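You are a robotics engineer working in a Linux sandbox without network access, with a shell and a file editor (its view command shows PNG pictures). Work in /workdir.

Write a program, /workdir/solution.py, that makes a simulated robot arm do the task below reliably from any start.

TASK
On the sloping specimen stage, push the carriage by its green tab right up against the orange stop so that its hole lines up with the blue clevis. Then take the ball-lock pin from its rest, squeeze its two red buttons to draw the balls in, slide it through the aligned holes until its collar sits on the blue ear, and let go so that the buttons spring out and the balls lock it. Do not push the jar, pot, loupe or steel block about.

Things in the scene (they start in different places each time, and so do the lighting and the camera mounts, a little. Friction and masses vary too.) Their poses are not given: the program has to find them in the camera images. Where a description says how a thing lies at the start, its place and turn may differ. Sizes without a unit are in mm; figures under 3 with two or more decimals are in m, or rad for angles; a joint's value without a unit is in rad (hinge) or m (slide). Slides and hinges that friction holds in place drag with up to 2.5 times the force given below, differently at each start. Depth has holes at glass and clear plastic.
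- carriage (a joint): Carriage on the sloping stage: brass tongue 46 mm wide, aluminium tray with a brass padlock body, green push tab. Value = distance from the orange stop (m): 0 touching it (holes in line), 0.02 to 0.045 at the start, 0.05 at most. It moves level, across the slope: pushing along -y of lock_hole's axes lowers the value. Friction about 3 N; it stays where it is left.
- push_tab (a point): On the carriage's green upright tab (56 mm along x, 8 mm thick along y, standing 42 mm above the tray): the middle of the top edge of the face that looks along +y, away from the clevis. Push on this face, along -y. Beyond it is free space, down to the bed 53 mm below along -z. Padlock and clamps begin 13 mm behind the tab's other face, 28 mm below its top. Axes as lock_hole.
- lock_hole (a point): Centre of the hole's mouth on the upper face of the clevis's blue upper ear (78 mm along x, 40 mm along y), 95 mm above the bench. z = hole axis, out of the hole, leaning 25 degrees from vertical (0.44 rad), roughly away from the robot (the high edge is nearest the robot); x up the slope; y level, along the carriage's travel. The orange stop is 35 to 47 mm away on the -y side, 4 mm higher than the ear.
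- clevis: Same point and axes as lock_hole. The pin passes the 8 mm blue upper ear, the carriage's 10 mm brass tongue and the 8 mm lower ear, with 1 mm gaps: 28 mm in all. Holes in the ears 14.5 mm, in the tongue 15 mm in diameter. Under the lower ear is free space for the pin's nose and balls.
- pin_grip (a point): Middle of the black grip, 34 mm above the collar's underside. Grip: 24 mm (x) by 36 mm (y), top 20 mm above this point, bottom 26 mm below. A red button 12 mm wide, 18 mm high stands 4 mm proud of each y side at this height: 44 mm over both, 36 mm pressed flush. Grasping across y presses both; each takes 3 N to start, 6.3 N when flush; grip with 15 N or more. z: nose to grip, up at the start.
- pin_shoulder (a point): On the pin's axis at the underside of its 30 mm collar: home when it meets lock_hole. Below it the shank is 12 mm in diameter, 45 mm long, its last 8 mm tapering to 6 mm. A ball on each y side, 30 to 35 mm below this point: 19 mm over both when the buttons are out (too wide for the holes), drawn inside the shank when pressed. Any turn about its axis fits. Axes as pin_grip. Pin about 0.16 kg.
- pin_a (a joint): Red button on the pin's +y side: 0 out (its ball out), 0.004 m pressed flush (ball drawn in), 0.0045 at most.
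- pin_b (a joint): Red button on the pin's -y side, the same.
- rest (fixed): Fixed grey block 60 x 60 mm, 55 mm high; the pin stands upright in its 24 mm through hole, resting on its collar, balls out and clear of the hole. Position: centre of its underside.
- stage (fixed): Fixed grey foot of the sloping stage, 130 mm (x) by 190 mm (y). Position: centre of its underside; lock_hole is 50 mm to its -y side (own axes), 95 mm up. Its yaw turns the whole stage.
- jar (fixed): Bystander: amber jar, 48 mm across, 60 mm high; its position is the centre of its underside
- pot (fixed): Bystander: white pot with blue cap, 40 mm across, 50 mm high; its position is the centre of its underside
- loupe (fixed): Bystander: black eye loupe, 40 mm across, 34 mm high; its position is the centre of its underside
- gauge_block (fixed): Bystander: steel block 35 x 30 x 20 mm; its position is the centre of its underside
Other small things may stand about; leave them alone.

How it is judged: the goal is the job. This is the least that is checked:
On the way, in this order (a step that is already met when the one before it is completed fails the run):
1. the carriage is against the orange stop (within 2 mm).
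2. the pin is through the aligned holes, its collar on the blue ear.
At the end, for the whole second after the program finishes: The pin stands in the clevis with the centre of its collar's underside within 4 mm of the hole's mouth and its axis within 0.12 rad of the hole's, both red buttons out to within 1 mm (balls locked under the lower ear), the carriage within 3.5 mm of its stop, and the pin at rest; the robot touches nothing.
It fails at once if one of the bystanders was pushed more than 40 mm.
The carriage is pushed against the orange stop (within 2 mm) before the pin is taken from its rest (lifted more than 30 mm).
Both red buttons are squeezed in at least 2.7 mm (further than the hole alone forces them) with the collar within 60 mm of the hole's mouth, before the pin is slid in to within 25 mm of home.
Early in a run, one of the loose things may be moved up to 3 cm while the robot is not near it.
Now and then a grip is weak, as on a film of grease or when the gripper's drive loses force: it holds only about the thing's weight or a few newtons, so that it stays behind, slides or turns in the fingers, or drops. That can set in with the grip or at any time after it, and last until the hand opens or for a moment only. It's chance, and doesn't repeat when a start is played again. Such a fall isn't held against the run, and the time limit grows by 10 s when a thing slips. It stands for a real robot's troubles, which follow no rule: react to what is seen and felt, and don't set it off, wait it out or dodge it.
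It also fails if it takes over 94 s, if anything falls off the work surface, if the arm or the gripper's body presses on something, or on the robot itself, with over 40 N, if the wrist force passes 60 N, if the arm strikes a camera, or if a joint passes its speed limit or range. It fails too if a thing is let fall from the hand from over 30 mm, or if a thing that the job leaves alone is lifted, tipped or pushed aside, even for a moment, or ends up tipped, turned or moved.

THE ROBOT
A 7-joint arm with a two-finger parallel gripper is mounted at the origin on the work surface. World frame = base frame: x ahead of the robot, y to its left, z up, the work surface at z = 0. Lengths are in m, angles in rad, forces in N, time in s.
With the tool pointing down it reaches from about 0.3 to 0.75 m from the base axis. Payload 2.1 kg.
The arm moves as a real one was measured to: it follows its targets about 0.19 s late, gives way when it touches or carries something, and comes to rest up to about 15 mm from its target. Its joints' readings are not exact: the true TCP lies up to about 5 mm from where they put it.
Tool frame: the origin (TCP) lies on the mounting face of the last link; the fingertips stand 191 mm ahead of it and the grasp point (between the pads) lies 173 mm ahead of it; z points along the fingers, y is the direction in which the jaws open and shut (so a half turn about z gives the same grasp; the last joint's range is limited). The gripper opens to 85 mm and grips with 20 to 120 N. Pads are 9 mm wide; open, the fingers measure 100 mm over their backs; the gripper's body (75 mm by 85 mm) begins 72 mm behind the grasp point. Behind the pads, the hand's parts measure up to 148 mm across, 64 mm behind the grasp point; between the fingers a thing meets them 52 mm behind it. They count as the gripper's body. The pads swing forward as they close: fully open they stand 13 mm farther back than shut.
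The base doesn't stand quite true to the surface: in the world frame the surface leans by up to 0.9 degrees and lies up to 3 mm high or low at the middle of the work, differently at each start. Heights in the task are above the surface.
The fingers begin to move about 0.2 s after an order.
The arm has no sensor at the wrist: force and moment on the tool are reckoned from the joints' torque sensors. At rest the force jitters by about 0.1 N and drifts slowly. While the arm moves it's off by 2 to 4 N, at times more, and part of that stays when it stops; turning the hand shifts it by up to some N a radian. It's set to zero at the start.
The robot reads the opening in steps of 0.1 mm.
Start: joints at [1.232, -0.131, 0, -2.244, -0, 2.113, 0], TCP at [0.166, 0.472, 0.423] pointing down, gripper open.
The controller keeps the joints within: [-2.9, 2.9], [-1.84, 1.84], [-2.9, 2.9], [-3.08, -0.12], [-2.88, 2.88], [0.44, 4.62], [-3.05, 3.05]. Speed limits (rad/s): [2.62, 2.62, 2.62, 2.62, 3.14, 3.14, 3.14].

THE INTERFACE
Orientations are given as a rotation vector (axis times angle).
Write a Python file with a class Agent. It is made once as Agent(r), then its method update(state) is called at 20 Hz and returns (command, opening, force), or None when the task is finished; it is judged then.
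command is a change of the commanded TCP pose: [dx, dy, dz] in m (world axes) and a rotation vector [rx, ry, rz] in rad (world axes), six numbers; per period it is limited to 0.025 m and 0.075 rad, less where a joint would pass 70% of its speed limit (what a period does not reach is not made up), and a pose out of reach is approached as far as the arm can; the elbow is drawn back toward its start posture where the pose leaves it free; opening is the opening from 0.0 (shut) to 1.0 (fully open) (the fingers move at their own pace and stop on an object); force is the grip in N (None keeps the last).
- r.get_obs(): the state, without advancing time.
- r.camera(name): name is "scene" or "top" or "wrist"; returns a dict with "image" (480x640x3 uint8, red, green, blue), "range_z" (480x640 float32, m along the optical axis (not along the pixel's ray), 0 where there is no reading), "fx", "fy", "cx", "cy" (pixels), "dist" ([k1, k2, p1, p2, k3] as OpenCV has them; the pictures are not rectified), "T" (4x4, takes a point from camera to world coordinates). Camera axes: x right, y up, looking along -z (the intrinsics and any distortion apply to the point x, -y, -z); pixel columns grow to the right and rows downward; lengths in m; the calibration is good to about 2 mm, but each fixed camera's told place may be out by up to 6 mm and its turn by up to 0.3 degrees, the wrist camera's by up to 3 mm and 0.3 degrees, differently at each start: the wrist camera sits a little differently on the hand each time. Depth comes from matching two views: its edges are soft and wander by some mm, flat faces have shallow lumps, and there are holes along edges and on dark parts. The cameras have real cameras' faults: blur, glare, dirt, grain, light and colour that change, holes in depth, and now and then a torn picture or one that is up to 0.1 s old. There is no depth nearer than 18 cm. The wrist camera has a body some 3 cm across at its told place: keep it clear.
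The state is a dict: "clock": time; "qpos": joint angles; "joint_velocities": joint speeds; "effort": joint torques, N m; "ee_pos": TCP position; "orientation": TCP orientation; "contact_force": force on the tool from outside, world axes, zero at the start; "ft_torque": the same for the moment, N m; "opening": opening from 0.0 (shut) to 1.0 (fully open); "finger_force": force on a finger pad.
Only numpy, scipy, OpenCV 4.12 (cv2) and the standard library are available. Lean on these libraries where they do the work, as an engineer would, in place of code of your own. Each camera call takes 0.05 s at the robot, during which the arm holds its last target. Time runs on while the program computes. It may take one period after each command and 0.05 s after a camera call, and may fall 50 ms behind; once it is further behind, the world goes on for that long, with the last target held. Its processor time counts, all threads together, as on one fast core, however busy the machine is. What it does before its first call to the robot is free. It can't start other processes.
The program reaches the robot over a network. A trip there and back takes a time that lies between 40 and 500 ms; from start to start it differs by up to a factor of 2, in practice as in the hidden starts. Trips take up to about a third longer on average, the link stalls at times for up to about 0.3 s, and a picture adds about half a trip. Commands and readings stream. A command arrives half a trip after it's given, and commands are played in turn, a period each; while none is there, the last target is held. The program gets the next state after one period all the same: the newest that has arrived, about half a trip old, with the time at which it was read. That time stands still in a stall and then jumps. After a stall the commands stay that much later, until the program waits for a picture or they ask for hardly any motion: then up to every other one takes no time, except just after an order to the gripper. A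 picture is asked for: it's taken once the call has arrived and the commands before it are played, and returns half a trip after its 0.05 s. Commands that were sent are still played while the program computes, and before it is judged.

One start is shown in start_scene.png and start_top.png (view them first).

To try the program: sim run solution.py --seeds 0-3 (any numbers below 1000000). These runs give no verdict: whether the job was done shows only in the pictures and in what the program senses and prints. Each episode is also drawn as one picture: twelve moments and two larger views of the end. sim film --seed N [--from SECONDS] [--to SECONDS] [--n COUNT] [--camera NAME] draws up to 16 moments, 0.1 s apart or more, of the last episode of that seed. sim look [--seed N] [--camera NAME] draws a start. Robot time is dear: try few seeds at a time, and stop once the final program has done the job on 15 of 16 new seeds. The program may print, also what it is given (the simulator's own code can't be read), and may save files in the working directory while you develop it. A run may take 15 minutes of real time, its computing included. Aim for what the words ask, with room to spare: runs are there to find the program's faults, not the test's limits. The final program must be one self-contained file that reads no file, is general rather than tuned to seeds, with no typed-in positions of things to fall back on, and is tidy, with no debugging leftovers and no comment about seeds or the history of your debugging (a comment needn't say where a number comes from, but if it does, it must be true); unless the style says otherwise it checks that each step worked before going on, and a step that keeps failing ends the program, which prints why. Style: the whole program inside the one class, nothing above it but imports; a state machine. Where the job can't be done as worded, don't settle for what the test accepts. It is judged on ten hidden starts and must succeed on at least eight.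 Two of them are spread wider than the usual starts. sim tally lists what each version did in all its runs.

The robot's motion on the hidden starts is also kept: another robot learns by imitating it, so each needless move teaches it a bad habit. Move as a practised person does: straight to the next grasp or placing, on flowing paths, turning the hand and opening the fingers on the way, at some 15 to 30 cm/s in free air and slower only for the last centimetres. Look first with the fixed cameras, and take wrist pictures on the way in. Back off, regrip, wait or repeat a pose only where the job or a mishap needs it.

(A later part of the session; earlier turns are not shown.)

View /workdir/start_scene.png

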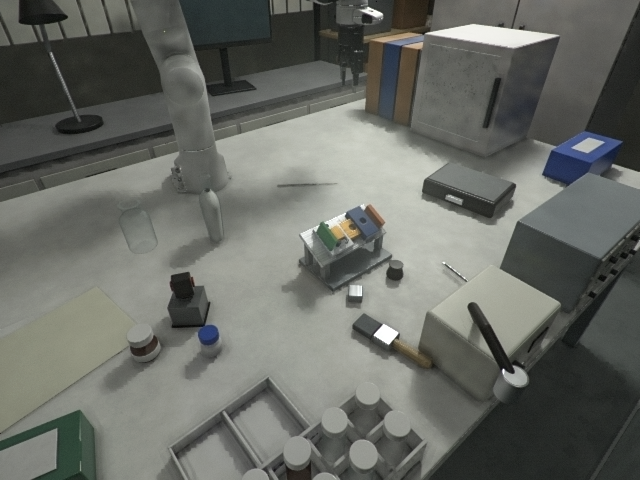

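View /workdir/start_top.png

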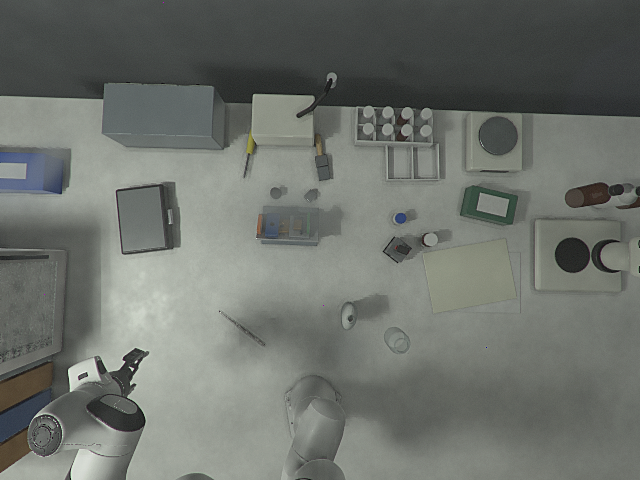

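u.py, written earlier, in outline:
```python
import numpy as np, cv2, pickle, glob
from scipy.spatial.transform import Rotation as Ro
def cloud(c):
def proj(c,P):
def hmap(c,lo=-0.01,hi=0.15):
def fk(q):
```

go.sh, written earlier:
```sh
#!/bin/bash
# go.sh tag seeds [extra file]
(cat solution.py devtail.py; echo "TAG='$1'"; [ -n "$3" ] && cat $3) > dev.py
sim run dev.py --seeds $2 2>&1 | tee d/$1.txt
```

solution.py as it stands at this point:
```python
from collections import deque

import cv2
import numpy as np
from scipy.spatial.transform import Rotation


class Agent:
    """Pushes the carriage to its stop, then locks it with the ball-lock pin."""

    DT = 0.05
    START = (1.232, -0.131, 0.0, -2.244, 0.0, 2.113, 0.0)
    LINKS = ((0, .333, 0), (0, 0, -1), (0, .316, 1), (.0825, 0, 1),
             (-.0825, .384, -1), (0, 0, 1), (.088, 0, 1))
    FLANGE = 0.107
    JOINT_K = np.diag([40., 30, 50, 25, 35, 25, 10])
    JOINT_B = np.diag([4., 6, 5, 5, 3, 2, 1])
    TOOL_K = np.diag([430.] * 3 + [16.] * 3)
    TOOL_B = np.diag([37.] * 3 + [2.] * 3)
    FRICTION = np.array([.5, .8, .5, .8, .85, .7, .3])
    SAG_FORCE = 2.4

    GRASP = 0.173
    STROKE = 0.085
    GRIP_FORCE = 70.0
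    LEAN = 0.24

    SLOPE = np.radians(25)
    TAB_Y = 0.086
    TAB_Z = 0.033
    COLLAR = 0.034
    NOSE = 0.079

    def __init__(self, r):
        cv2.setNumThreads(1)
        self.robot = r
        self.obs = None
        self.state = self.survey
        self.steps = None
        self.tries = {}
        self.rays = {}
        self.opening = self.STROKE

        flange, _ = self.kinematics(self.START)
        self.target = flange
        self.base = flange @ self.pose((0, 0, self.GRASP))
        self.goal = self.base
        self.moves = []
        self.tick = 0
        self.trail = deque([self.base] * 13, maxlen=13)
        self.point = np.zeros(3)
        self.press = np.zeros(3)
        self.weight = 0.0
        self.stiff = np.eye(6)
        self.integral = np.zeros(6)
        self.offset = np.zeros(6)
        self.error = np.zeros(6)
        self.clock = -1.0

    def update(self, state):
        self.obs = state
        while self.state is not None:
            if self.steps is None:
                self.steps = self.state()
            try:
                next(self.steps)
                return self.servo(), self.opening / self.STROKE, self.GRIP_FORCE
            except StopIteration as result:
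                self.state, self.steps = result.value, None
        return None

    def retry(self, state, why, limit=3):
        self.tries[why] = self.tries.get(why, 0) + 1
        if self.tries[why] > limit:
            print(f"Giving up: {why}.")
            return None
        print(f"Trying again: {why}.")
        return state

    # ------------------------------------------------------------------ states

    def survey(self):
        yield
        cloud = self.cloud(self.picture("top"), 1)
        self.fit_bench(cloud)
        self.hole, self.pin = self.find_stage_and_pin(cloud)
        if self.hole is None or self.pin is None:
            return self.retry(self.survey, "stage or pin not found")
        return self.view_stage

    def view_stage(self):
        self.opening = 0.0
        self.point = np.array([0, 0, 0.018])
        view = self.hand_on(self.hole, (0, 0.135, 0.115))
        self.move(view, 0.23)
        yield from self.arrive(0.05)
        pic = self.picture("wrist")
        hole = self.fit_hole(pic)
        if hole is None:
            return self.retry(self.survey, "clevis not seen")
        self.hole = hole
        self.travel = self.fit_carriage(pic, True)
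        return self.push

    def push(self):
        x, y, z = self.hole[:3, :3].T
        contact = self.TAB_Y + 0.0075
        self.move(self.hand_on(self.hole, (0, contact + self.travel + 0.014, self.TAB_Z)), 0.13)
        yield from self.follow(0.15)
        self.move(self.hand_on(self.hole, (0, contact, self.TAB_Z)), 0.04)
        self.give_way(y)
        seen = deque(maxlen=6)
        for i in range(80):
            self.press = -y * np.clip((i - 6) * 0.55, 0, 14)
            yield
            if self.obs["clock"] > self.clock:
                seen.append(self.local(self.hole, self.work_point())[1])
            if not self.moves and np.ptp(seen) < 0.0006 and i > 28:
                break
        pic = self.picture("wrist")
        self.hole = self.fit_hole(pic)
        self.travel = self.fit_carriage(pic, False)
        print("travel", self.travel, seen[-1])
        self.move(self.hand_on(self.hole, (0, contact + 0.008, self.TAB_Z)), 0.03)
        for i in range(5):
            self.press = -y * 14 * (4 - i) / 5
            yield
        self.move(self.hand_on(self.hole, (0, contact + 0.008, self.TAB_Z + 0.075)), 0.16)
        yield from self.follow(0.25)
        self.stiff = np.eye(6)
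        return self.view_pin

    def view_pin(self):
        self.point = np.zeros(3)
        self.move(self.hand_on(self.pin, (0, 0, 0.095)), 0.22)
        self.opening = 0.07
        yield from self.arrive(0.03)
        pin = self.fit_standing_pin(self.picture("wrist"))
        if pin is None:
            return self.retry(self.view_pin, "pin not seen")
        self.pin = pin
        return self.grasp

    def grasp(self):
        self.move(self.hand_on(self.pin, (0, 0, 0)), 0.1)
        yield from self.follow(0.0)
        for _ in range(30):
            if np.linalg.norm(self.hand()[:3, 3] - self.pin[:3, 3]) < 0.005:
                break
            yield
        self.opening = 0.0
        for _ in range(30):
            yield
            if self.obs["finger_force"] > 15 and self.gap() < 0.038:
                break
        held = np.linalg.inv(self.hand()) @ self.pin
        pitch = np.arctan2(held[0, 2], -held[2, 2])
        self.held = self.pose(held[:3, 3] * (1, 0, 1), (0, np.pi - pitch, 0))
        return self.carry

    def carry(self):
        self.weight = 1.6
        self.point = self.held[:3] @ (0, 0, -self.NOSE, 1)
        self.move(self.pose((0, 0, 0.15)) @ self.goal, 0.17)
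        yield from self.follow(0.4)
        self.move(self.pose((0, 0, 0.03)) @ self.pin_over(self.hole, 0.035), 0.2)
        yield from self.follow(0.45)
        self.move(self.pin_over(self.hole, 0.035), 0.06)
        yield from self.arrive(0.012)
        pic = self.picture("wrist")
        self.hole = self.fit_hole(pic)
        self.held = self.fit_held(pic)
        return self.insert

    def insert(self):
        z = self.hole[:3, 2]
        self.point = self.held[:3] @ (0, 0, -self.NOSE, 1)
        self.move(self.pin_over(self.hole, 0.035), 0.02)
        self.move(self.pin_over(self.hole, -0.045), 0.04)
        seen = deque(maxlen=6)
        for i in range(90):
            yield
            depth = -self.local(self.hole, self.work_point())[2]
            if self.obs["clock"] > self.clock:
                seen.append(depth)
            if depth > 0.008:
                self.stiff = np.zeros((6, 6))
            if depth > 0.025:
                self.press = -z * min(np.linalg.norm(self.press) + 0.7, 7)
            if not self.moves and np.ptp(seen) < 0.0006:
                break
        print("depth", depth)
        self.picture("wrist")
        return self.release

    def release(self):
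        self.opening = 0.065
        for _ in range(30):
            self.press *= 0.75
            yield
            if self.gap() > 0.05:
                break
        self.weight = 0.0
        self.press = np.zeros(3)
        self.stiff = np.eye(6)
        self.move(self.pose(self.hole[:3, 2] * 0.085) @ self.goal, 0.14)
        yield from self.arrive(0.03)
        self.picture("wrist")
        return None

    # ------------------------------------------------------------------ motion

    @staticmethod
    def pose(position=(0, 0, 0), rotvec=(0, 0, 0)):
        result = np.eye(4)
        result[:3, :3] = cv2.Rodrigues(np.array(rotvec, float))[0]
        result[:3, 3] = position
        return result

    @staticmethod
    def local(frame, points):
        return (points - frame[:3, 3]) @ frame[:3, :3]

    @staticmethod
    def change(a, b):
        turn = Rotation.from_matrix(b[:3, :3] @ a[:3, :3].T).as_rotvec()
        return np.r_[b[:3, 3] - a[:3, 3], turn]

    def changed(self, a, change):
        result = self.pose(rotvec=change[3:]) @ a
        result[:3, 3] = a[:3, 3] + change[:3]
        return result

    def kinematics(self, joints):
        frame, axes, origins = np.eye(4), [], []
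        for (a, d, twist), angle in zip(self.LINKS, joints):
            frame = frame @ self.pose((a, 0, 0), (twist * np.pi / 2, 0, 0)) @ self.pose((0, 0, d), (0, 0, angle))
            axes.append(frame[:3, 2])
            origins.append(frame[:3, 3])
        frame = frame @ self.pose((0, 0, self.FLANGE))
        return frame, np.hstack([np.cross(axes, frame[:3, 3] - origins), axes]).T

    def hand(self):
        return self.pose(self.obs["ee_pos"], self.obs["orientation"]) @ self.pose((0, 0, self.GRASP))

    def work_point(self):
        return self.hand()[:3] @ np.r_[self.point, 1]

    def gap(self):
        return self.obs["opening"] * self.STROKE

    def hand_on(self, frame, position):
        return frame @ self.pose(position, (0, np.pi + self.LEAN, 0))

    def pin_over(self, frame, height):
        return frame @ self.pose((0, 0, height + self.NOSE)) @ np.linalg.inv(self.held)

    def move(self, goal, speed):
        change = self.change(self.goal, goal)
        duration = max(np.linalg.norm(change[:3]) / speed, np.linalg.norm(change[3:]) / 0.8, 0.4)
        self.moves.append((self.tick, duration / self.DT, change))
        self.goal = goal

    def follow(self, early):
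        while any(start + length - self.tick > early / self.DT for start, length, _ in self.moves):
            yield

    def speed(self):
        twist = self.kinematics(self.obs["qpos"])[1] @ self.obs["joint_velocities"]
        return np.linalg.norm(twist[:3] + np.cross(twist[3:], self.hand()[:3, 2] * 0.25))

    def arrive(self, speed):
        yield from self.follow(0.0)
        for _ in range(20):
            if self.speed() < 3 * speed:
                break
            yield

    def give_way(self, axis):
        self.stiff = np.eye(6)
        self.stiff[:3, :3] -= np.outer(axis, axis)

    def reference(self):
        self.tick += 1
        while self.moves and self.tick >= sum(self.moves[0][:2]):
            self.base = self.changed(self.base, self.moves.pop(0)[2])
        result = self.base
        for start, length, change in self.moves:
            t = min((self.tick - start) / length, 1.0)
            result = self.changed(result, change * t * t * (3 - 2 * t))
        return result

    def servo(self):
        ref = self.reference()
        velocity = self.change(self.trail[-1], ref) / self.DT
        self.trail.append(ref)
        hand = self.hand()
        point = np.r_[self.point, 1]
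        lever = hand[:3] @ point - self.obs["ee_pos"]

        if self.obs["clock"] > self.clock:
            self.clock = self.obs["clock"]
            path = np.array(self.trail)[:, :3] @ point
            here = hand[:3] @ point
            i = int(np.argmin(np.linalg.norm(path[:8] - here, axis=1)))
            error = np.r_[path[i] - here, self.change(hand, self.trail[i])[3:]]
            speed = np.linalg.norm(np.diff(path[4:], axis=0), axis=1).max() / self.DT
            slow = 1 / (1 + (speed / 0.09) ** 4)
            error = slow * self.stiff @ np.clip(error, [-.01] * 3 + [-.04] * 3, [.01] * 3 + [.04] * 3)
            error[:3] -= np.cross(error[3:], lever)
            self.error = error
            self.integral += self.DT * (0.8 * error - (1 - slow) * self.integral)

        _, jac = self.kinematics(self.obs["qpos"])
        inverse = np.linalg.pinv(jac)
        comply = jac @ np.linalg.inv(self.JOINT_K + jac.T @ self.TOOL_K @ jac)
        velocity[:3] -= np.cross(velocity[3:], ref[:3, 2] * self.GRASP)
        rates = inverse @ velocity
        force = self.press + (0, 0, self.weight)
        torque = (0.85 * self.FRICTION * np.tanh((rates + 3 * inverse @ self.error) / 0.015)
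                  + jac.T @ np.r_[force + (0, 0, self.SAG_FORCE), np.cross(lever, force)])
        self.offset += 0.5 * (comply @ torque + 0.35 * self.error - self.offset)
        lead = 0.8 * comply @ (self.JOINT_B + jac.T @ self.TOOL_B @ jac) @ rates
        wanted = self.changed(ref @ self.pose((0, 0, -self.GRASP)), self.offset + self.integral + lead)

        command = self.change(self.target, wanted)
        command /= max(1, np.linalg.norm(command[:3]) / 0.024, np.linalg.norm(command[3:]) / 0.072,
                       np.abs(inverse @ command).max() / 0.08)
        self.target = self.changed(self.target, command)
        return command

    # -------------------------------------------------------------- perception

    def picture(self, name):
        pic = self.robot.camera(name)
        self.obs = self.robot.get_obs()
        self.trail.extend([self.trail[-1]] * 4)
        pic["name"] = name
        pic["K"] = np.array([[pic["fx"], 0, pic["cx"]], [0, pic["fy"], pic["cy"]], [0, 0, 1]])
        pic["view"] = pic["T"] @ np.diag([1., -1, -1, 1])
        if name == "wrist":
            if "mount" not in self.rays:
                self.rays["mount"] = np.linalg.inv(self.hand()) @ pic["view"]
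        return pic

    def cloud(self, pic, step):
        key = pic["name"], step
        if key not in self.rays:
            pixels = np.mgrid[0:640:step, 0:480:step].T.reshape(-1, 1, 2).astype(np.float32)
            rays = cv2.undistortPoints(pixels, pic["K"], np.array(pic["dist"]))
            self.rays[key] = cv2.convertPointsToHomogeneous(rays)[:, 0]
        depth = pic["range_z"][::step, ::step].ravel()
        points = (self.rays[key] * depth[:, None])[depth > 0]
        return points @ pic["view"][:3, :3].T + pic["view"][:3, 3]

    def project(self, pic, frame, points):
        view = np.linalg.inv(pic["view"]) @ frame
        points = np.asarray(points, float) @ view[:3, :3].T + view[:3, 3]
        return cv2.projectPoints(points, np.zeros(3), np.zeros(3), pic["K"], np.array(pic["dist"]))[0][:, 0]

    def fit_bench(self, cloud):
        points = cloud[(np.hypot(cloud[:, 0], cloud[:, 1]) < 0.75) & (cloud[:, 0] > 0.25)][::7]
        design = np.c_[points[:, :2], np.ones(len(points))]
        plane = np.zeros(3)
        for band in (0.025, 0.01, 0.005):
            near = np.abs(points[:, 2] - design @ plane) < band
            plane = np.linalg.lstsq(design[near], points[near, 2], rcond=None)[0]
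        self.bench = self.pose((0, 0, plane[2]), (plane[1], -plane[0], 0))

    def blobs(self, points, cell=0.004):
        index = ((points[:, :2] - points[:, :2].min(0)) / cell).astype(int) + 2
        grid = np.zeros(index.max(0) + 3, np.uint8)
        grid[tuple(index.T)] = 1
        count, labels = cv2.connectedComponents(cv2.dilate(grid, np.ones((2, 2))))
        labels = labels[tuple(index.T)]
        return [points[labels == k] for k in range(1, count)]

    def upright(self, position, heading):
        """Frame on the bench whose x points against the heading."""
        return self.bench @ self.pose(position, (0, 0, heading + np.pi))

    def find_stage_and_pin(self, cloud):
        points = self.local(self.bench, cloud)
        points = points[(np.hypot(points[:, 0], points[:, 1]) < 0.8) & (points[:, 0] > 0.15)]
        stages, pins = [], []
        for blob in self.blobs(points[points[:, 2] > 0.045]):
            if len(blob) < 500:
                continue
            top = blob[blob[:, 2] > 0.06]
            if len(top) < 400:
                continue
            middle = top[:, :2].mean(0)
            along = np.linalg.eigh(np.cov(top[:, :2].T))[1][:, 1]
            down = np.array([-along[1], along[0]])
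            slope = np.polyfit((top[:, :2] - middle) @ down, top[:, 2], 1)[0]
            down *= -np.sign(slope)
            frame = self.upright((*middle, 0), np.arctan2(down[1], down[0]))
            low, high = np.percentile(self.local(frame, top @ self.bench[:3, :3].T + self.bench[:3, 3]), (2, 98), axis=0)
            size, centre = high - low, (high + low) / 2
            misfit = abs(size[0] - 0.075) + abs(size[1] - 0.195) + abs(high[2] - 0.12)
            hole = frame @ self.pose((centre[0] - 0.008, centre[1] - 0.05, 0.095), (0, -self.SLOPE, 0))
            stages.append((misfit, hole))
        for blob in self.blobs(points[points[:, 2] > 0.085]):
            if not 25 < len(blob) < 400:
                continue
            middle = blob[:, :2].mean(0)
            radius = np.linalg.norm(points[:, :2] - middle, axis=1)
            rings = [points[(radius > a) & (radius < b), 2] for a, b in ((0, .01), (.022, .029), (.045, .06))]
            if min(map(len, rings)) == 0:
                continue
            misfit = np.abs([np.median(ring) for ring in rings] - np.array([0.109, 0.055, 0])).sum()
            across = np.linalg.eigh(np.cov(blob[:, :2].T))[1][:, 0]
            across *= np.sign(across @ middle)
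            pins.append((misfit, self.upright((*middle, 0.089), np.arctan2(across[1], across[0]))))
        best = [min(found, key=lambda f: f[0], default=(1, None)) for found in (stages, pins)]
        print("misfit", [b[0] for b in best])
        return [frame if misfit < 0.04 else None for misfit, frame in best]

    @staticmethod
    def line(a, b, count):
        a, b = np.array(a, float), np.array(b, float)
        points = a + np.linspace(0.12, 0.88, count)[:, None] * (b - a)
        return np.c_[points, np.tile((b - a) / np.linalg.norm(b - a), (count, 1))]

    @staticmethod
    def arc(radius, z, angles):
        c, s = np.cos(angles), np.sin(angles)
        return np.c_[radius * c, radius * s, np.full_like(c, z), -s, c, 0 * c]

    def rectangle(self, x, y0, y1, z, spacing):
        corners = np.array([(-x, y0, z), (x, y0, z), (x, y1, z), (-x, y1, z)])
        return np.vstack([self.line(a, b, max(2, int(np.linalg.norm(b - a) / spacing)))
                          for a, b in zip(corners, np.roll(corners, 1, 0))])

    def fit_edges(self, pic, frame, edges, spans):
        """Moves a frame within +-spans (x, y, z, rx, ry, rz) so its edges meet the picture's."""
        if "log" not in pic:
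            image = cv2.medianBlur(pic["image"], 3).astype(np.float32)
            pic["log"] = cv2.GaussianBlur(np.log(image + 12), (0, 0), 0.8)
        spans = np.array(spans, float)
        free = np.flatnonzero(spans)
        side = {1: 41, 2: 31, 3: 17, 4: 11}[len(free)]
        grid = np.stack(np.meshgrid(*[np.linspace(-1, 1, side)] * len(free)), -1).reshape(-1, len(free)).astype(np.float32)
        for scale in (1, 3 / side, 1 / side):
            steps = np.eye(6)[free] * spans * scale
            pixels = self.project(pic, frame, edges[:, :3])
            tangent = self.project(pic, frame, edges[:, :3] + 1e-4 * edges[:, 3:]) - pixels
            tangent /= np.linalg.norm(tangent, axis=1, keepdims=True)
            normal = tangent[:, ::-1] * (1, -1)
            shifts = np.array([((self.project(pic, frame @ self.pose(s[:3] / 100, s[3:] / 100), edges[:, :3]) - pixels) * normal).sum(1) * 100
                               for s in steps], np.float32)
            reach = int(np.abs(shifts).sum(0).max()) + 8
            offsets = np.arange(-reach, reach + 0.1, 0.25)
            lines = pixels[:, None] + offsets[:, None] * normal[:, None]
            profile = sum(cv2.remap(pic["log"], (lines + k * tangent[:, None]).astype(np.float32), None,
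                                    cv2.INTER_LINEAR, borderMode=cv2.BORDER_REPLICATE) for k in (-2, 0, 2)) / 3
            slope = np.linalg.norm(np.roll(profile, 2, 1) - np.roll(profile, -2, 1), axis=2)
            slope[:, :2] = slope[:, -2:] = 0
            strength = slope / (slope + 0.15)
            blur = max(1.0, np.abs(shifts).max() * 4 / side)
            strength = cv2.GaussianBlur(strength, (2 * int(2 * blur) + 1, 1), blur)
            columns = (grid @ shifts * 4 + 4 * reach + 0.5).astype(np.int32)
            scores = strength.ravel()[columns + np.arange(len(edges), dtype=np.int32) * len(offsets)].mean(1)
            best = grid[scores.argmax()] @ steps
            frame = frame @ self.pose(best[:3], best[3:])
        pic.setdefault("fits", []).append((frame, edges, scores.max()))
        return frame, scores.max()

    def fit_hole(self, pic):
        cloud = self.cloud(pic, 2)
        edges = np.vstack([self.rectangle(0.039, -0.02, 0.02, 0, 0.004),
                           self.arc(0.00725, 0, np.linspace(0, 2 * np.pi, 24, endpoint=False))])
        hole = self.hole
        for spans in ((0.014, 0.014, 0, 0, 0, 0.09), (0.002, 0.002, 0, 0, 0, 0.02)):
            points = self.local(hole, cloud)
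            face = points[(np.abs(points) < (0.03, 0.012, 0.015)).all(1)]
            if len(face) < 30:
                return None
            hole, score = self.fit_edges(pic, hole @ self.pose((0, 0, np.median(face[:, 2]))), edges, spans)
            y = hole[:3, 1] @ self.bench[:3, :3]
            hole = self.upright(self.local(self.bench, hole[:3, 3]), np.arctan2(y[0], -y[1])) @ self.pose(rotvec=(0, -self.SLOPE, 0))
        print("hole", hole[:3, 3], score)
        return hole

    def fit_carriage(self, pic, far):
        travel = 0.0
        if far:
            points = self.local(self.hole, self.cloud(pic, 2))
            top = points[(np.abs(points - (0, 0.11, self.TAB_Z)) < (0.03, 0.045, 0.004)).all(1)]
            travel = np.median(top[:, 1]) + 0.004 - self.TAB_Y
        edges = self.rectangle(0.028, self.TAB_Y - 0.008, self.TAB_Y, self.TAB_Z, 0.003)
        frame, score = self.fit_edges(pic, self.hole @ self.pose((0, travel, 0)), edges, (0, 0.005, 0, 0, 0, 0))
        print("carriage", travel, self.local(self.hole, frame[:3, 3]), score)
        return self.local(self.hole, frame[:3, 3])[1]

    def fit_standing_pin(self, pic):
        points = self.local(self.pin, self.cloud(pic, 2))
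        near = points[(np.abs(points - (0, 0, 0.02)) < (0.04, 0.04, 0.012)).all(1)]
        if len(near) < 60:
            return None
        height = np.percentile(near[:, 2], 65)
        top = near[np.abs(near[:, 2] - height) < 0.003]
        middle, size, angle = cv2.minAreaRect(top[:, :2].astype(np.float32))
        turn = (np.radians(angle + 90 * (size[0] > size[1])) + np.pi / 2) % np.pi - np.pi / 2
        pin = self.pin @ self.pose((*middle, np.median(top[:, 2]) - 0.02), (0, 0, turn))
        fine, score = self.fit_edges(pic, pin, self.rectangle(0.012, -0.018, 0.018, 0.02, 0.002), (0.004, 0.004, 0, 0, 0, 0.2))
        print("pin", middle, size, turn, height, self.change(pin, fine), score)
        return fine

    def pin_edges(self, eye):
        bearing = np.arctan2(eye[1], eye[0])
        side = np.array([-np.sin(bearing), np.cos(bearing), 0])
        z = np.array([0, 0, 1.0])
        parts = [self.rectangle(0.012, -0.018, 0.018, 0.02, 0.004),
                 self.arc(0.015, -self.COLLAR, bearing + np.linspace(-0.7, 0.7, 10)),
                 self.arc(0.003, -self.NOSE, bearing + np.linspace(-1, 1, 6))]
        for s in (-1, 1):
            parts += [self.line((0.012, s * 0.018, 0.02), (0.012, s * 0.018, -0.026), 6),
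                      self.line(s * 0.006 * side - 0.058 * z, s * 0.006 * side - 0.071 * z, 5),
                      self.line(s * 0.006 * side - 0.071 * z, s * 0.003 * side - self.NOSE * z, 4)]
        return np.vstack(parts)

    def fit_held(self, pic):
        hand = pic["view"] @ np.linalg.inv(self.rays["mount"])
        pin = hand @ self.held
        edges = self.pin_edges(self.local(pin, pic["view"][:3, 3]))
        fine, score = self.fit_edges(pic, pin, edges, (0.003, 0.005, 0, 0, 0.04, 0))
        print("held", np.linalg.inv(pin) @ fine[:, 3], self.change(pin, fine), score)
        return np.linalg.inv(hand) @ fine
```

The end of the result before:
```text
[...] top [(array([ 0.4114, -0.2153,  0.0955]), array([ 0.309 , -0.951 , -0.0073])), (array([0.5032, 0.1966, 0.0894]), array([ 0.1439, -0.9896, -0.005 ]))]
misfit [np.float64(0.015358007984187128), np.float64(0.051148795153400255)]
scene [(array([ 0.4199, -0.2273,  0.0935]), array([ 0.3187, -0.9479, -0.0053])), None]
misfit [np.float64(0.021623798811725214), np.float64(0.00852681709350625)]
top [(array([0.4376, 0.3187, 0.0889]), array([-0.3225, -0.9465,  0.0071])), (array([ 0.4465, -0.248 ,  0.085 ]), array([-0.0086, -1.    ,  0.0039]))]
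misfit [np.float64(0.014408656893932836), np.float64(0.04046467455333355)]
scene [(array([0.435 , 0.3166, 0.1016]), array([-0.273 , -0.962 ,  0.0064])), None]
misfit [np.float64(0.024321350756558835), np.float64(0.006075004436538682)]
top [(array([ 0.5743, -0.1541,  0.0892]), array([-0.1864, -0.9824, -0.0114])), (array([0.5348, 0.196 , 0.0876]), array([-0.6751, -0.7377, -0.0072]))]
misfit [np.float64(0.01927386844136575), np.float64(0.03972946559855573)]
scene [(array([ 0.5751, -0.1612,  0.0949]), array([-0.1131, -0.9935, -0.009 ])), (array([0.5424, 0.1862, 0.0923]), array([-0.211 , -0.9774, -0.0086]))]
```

```bash
cd /workdir; python3 - <<'E'
s=open('solution.py').read()
s=s.replace("""        hole = self.hole
        for spans in ((0.014, 0.014, 0, 0, 0, 0.09), (0.002, 0.002, 0, 0, 0, 0.02)):""","""        hole = self.hole
        span = 0.005
        if rough:
            points = self.local(hole, cloud)
            colour = np.log(cv2.blur(pic["image"], (3, 3))[::2, ::2][pic["range_z"][::2, ::2] > 0] + 12.0)
            near = (np.abs(points) < (0.06, 0.06, 0.018)).all(1)
            if near.sum() < 300:
                return None
            blueness = colour[near, 2] - colour[near, 0]
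            ear = points[near][blueness > 0.4 * np.percentile(blueness, 90) + 0.6 * np.log(np.divide(*np.add(cv2.mean(pic["image"]), 12)[[2, 0]]))]
            if len(ear) < 200:
                return None
            hole = hole @ self.pose((*np.percentile(ear[:, :2], (3, 97), axis=0).mean(0), 0))
            span = 0.008
        for spans in ((span, span, 0, 0, 0, 12 * span), (0.002, 0.002, 0, 0, 0, 0.02)):""")
s=s.replace("def fit_hole(self, pic):","def fit_hole(self, pic, rough=False):").replace("""        hole = self.fit_hole(pic)
        if hole is None:""","""        hole = self.fit_hole(pic, True)
        if hole is None:""")
open('solution.py','w').write(s)
E
cat > t1.py <<'E'
from u import *
from solution import Agent
class R:
    def camera(s,n):return dict(s.c)
    def get_obs(s):return s.st
ims=[]
for f in sorted(glob.glob('d/p1*')):
    log,pics=pickle.load(open(f,'rb'));r=R();a=Agent(r)
    for i,(n,r.c,_,r.st) in enumerate(pics):
        p=a.picture(n)
        if i==0: c=a.cloud(p,1);a.fit_bench(c);a.hole,a.pin=a.find_stage_and_pin(c);print(a.hole[:3,3],a.pin[:3,3])
        if i in(3,4,5): a.hole=a.fit_hole(p,True);a.fit_carriage(p,True);print(a.hole[:3,1])
        if i in(6,7): print(a.fit_standing_pin(p)[:3,3])
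        if 'fits' in p:
            im=cv2.resize(p['image'][...,::-1],None,fx=2,fy=2,interpolation=cv2.INTER_CUBIC)
            for fr,e,sc in p['fits'][-2:]:
                for uv in a.project(p,fr,e[:,:3]):cv2.circle(im,tuple(((uv*2+.5)*16).astype(int)),16,(0,255,255),-1,cv2.LINE_AA,4)
            x=int(np.clip(uv[0]*2-100,0,680));ims.append(im[300:720,x:x+600])
cv2.imwrite('a.png',np.vstack([np.hstack(ims[:4]),np.hstack(ims[5:9])]))
E
python3 t1.py
```

View /workdir/a.png

```text
misfit [np.float64(0.019455356739467355), np.float64(0.0037712630527586633)]
[0.4726 0.2912 0.1044] [ 0.4639 -0.0765  0.0951]
hole [0.473  0.2823 0.0981] 0.5790449
carriage 0.024197399532804212 [-0.      0.0237  0.    ] 0.44031352
[-0.3318 -0.9433 -0.0083]
hole [0.4727 0.2836 0.0984] 0.58278316
carriage 0.024118432631581865 [ 0.      0.0235 -0.    ] 0.4314812
[-0.3261 -0.9453 -0.0084]
hole [0.4744 0.2833 0.0996] 0.5646188
carriage 0.02238795499072424 [-0.      0.0248  0.    ] 0.27320296
[-0.3261 -0.9453 -0.0084]
pin (0.006563205271959305, 0.004642424173653126) (0.02220441773533821, 0.034437067806720734) 0.05893375755263608 0.017978179142194222 [ 0.0002 -0.0004 -0.      0.     -0.0002  0.0206] 0.57555896
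[ 0.4616 -0.0845  0.0929]
pin (0.0059635573998093605, 0.0032137082889676094) (0.022835996001958847, 0.03466276451945305) 0.08854400594176282 0.01799226554296258 [ 0.0004  0.0004  0.     -0.      0.0006 -0.0676] 0.57552207
[ 0.4614 -0.0822  0.0929]
misfit [np.float64(0.024395599447579838), np.float64(0.004442064029986566)]
[ 0.4114 -0.2153  0.0955] [0.5032 0.1966 0.0894]
hole [ 0.4202 -0.2351  0.0982] 0.5312594
carriage 0.042079887159500035 [0.     0.0438 0.    ] 0.40853158
[ 0.304  -0.9527 -0.0072]
hole [ 0.4201 -0.2344  0.098 ] 0.5419262
carriage 0.04207832745705403 [-0.     0.043  0.   ] 0.4445669
[ 0.307  -0.9517 -0.0073]
hole [ 0.4224 -0.2339  0.0988] 0.47473767
carriage 0.040777510230025266 [ 0.      0.0444 -0.    ] 0.6016375
[ 0.317  -0.9484 -0.0074]
pin (-0.0066100796684622765, 0.013375396840274334) (0.035150155425071716, 0.022570770233869553) -0.07469274698707018 0.022006009527904283 [ 0.0001 -0.0009 -0.      0.0001 -0.      0.0088] 0.6351276
[0.5118 0.1835 0.0911]
pin (-0.006431451067328453, 0.012665489688515663) (0.03510163724422455, 0.02315438725054264) -0.08325014935976771 0.021956161090737378 [-0.0005 -0.0003  0.      0.0001 -0.      0.0088] 0.5856238
[0.5109 0.1847 0.0911]
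```

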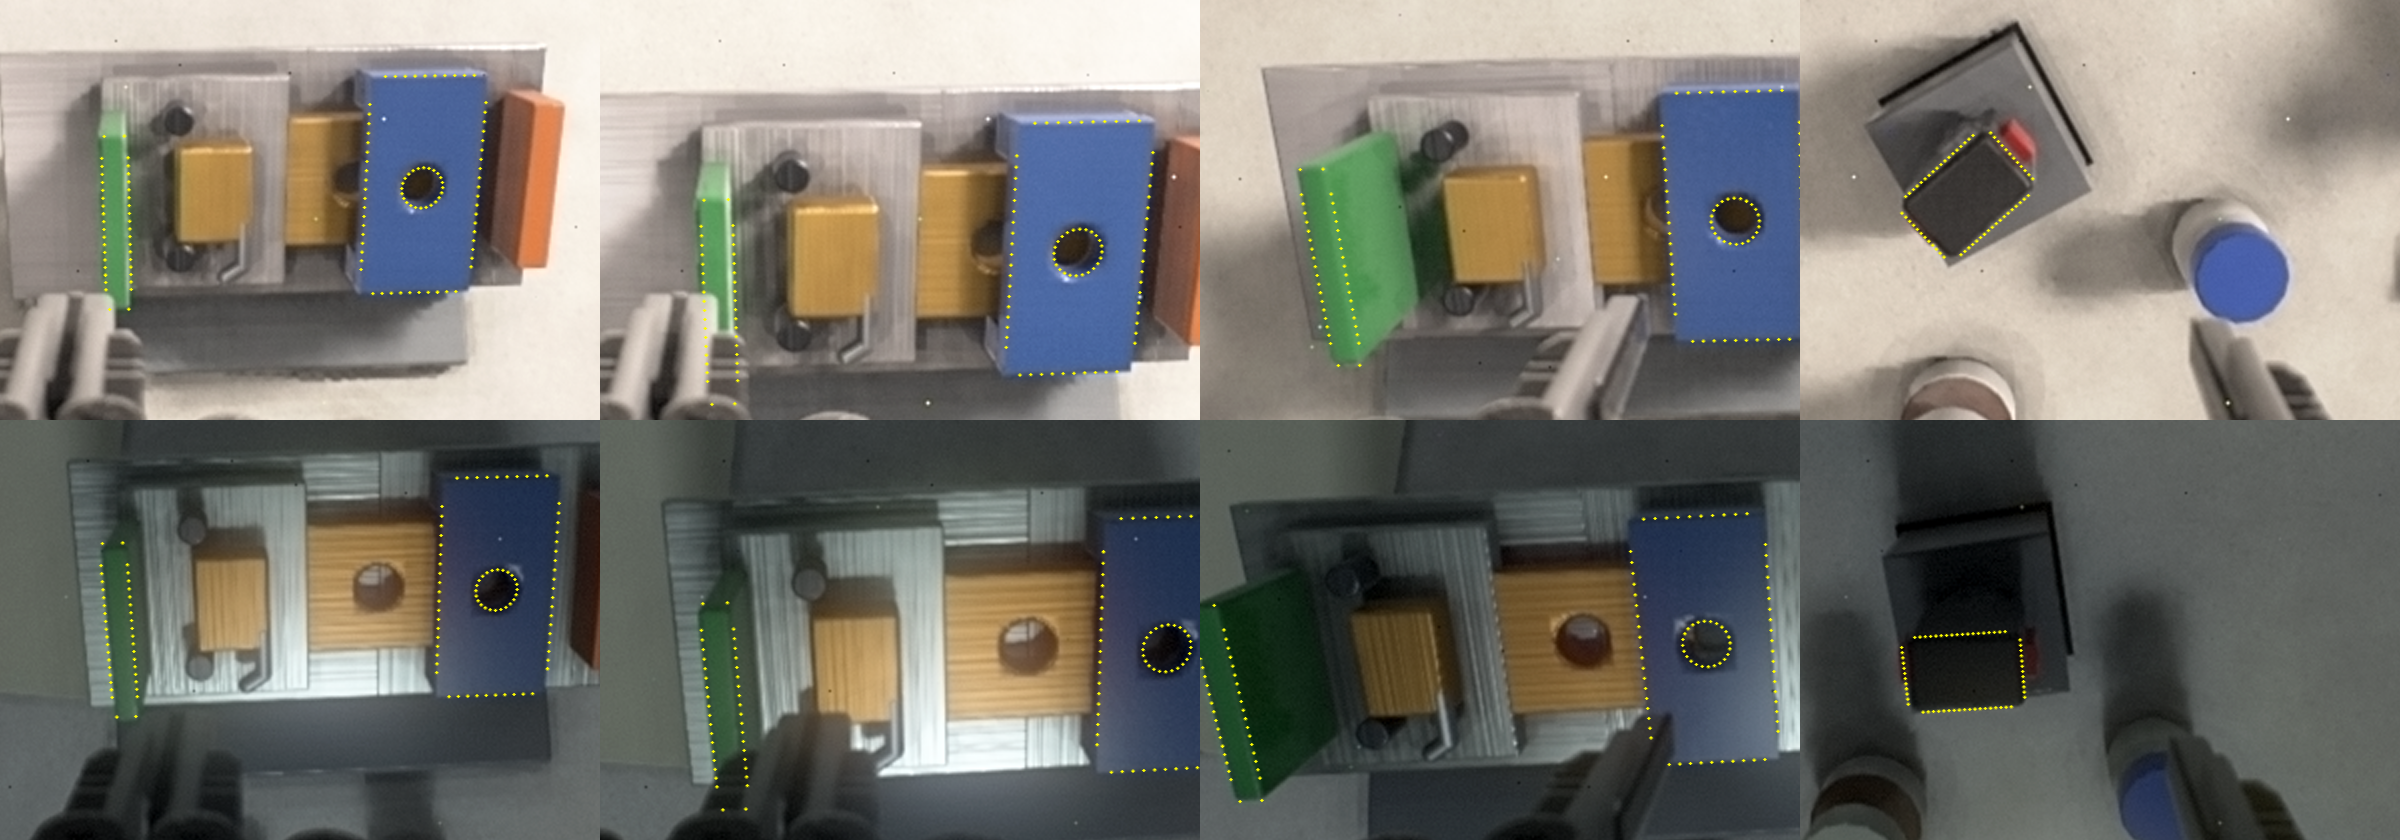

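```bash
cd /workdir; ./go.sh a 0-1
cat > show.py <<'E'
import sys
from u import *
from solution import Agent
def overlay(p,g=.7):
    im=cv2.resize((255*(p['image'][...,::-1]/255)**g).astype(np.uint8),None,fx=1.5,fy=1.5,interpolation=cv2.INTER_CUBIC);a=Agent(None)
    done={}
    for fr,e,sc in p.get('fits',[]):done[len(e)]=(fr,e)
    for fr,e in done.values():
        for uv in a.project(p,fr,e[:,:3]):
            if abs(uv).max()<2000:cv2.circle(im,tuple(((uv*1.5+.25)*16).astype(int)),14,(0,255,255),-1,cv2.LINE_AA,4)
    return im
if __name__=='__main__':
    log,pics=pickle.load(open(glob.glob('d/%s*.pk'%sys.argv[1])[int(sys.argv[2]) if len(sys.argv)>2 else 0],'rb'))
    ims=[]
    for n,p,o,d in pics[1:]:
        im=overlay(p)[100:,100:900].copy();cv2.putText(im,'%s %.1f'%(n,o['clock']),(5,25),0,.8,(0,0,255),2);ims.append(im)
    ims+=[0*ims[0]]*(-len(ims)%3)
    im=np.vstack([np.hstack(ims[i:i+3]) for i in range(0,len(ims),3)]);f=min(1,1800/len(im));cv2.imwrite('a.png',cv2.resize(im,None,fx=f,fy=f,interpolation=cv2.INTER_AREA))
    log=[l for l in log if l['hole'] is not None];t=np.array([l['st']['clock'] for l in log]);H=log[-1]['hole']
    wp=np.array([l['wp'] for l in log]);ref=np.array([l['ref'][:3]@np.r_[l['point'],1] for l in log]);F=np.array([l['st']['contact_force'] for l in log])@H[:3,:3]
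    L=(wp-H[:3,3])@H[:3,:3]*1e3;Lr=(ref-H[:3,3])@H[:3,:3]*1e3
    g=np.array([l['st']['ee_pos']+Ro.from_rotvec(l['st']['orientation']).apply([0,0,.173]) for l in log])
    sp=np.array([np.linalg.norm((fk(l['st']['qpos'])[2]@l['st']['joint_velocities'])[:3]) for l in log])
    plot([('lateral',t,np.clip(L[:,:2].T,-8,8)),('y',t,np.clip([L[:,1],Lr[:,1]],80,160)),('z',t,np.clip([L[:,2],Lr[:,2]],-60,130)),('F',t,F.T),('speed',t,[sp]),('open,ff',t,[[l['st']['opening']*85 for l in log],[l['st']['finger_force'] for l in log]]),('height',t,[g[:,2]])],'b.png')
E
python3 show.py a_ 0
```

View /workdir/a.png

View /workdir/b.png

```text
seed 0: ran (17.72 s, 0.12 s of it while the program computed)
  peaks (forces smoothed over 0.04 s; joint_speed as a share of its limit): {'wrist_N': 11.71, 'joint_speed': 0.55}
  printed:
    log a_4212
    0.00 survey
    misfit [np.float64(0.02304390554033202), np.float64(0.007174928034908065)]
    0.23 view_stage
    hole [0.4726 0.2839 0.0991] 0.56951934
    carriage 0.02502084221203596 [-0.      0.0243 -0.    ] 0.56362617
    2.69 push
    hole [0.473  0.2862 0.1   ] 0.5187372
    carriage 0.0 [-0.      0.0034  0.    ] 0.4763189
    travel 0.0034207316478941426 0.09498963062439976
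    5.51 view_pin
    pin (0.008816061541438103, 0.0008469298481941223) (0.03447667136788368, 0.023169975727796555) -0.11340925028242488 0.017814984449231196 [ 0.0022 -0.0027 -0.      0.     -0.0001  0.0162] 0.54819393
    7.35 grasp
    9.10 carry
    hole [0.4746 0.2842 0.1004] 0.50549406
    held [-0.0015 -0.0014  0.      1.    ] [ 0.0018  0.0009 -0.0007 -0.0078 -0.0225 -0.0001] 0.43216866
    12.13 insert
    depth 0.0454838325707519
    14.80 release
    16.35 None
seed 1: ran (20.7 s, 0.12 s of it while the program computed)
  peaks (forces smoothed over 0.04 s; joint_speed as a share of its limit): {'wrist_N': 13.13, 'joint_speed': 0.28}
  printed:
    log a_4213
    0.00 survey
    misfit [np.float64(0.025206521205210927), np.float64(0.005376196555066115)]
    0.22 view_stage
    hole [ 0.4203 -0.2343  0.0978] 0.5342528
    carriage 0.04214963333227975 [-0.      0.0435  0.    ] 0.4010721
    4.36 push
    hole [ 0.4203 -0.2321  0.0976] 0.5577207
    carriage 0.0 [0.     0.0033 0.    ] 0.38141018
    travel 0.0033292682359858513 0.09197272952909914
    7.52 view_pin
    pin (-0.007144755683839321, 0.011326981708407402) (0.03418676182627678, 0.02318858914077282) -0.07862250749159116 0.022321582892249187 [-0.0005  0.0005  0.      0.      0.     -0.    ] 0.55124927
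    10.23 grasp
    11.88 carry
    hole [ 0.4215 -0.2339  0.099 ] 0.41438884
    held [-0.0013  0.0019 -0.      1.    ] [ 0.0017 -0.0014 -0.0006 -0.0051  0.016   0.0003] 0.46718177
    15.04 insert
    depth 0.04442641221028439
    17.74 release
    19.34 None
seed 0 drawn, picture: /workdir/pics/film_10_0.png
seed 1 drawn, picture: /workdir/pics/film_10_1.png
2 run
```

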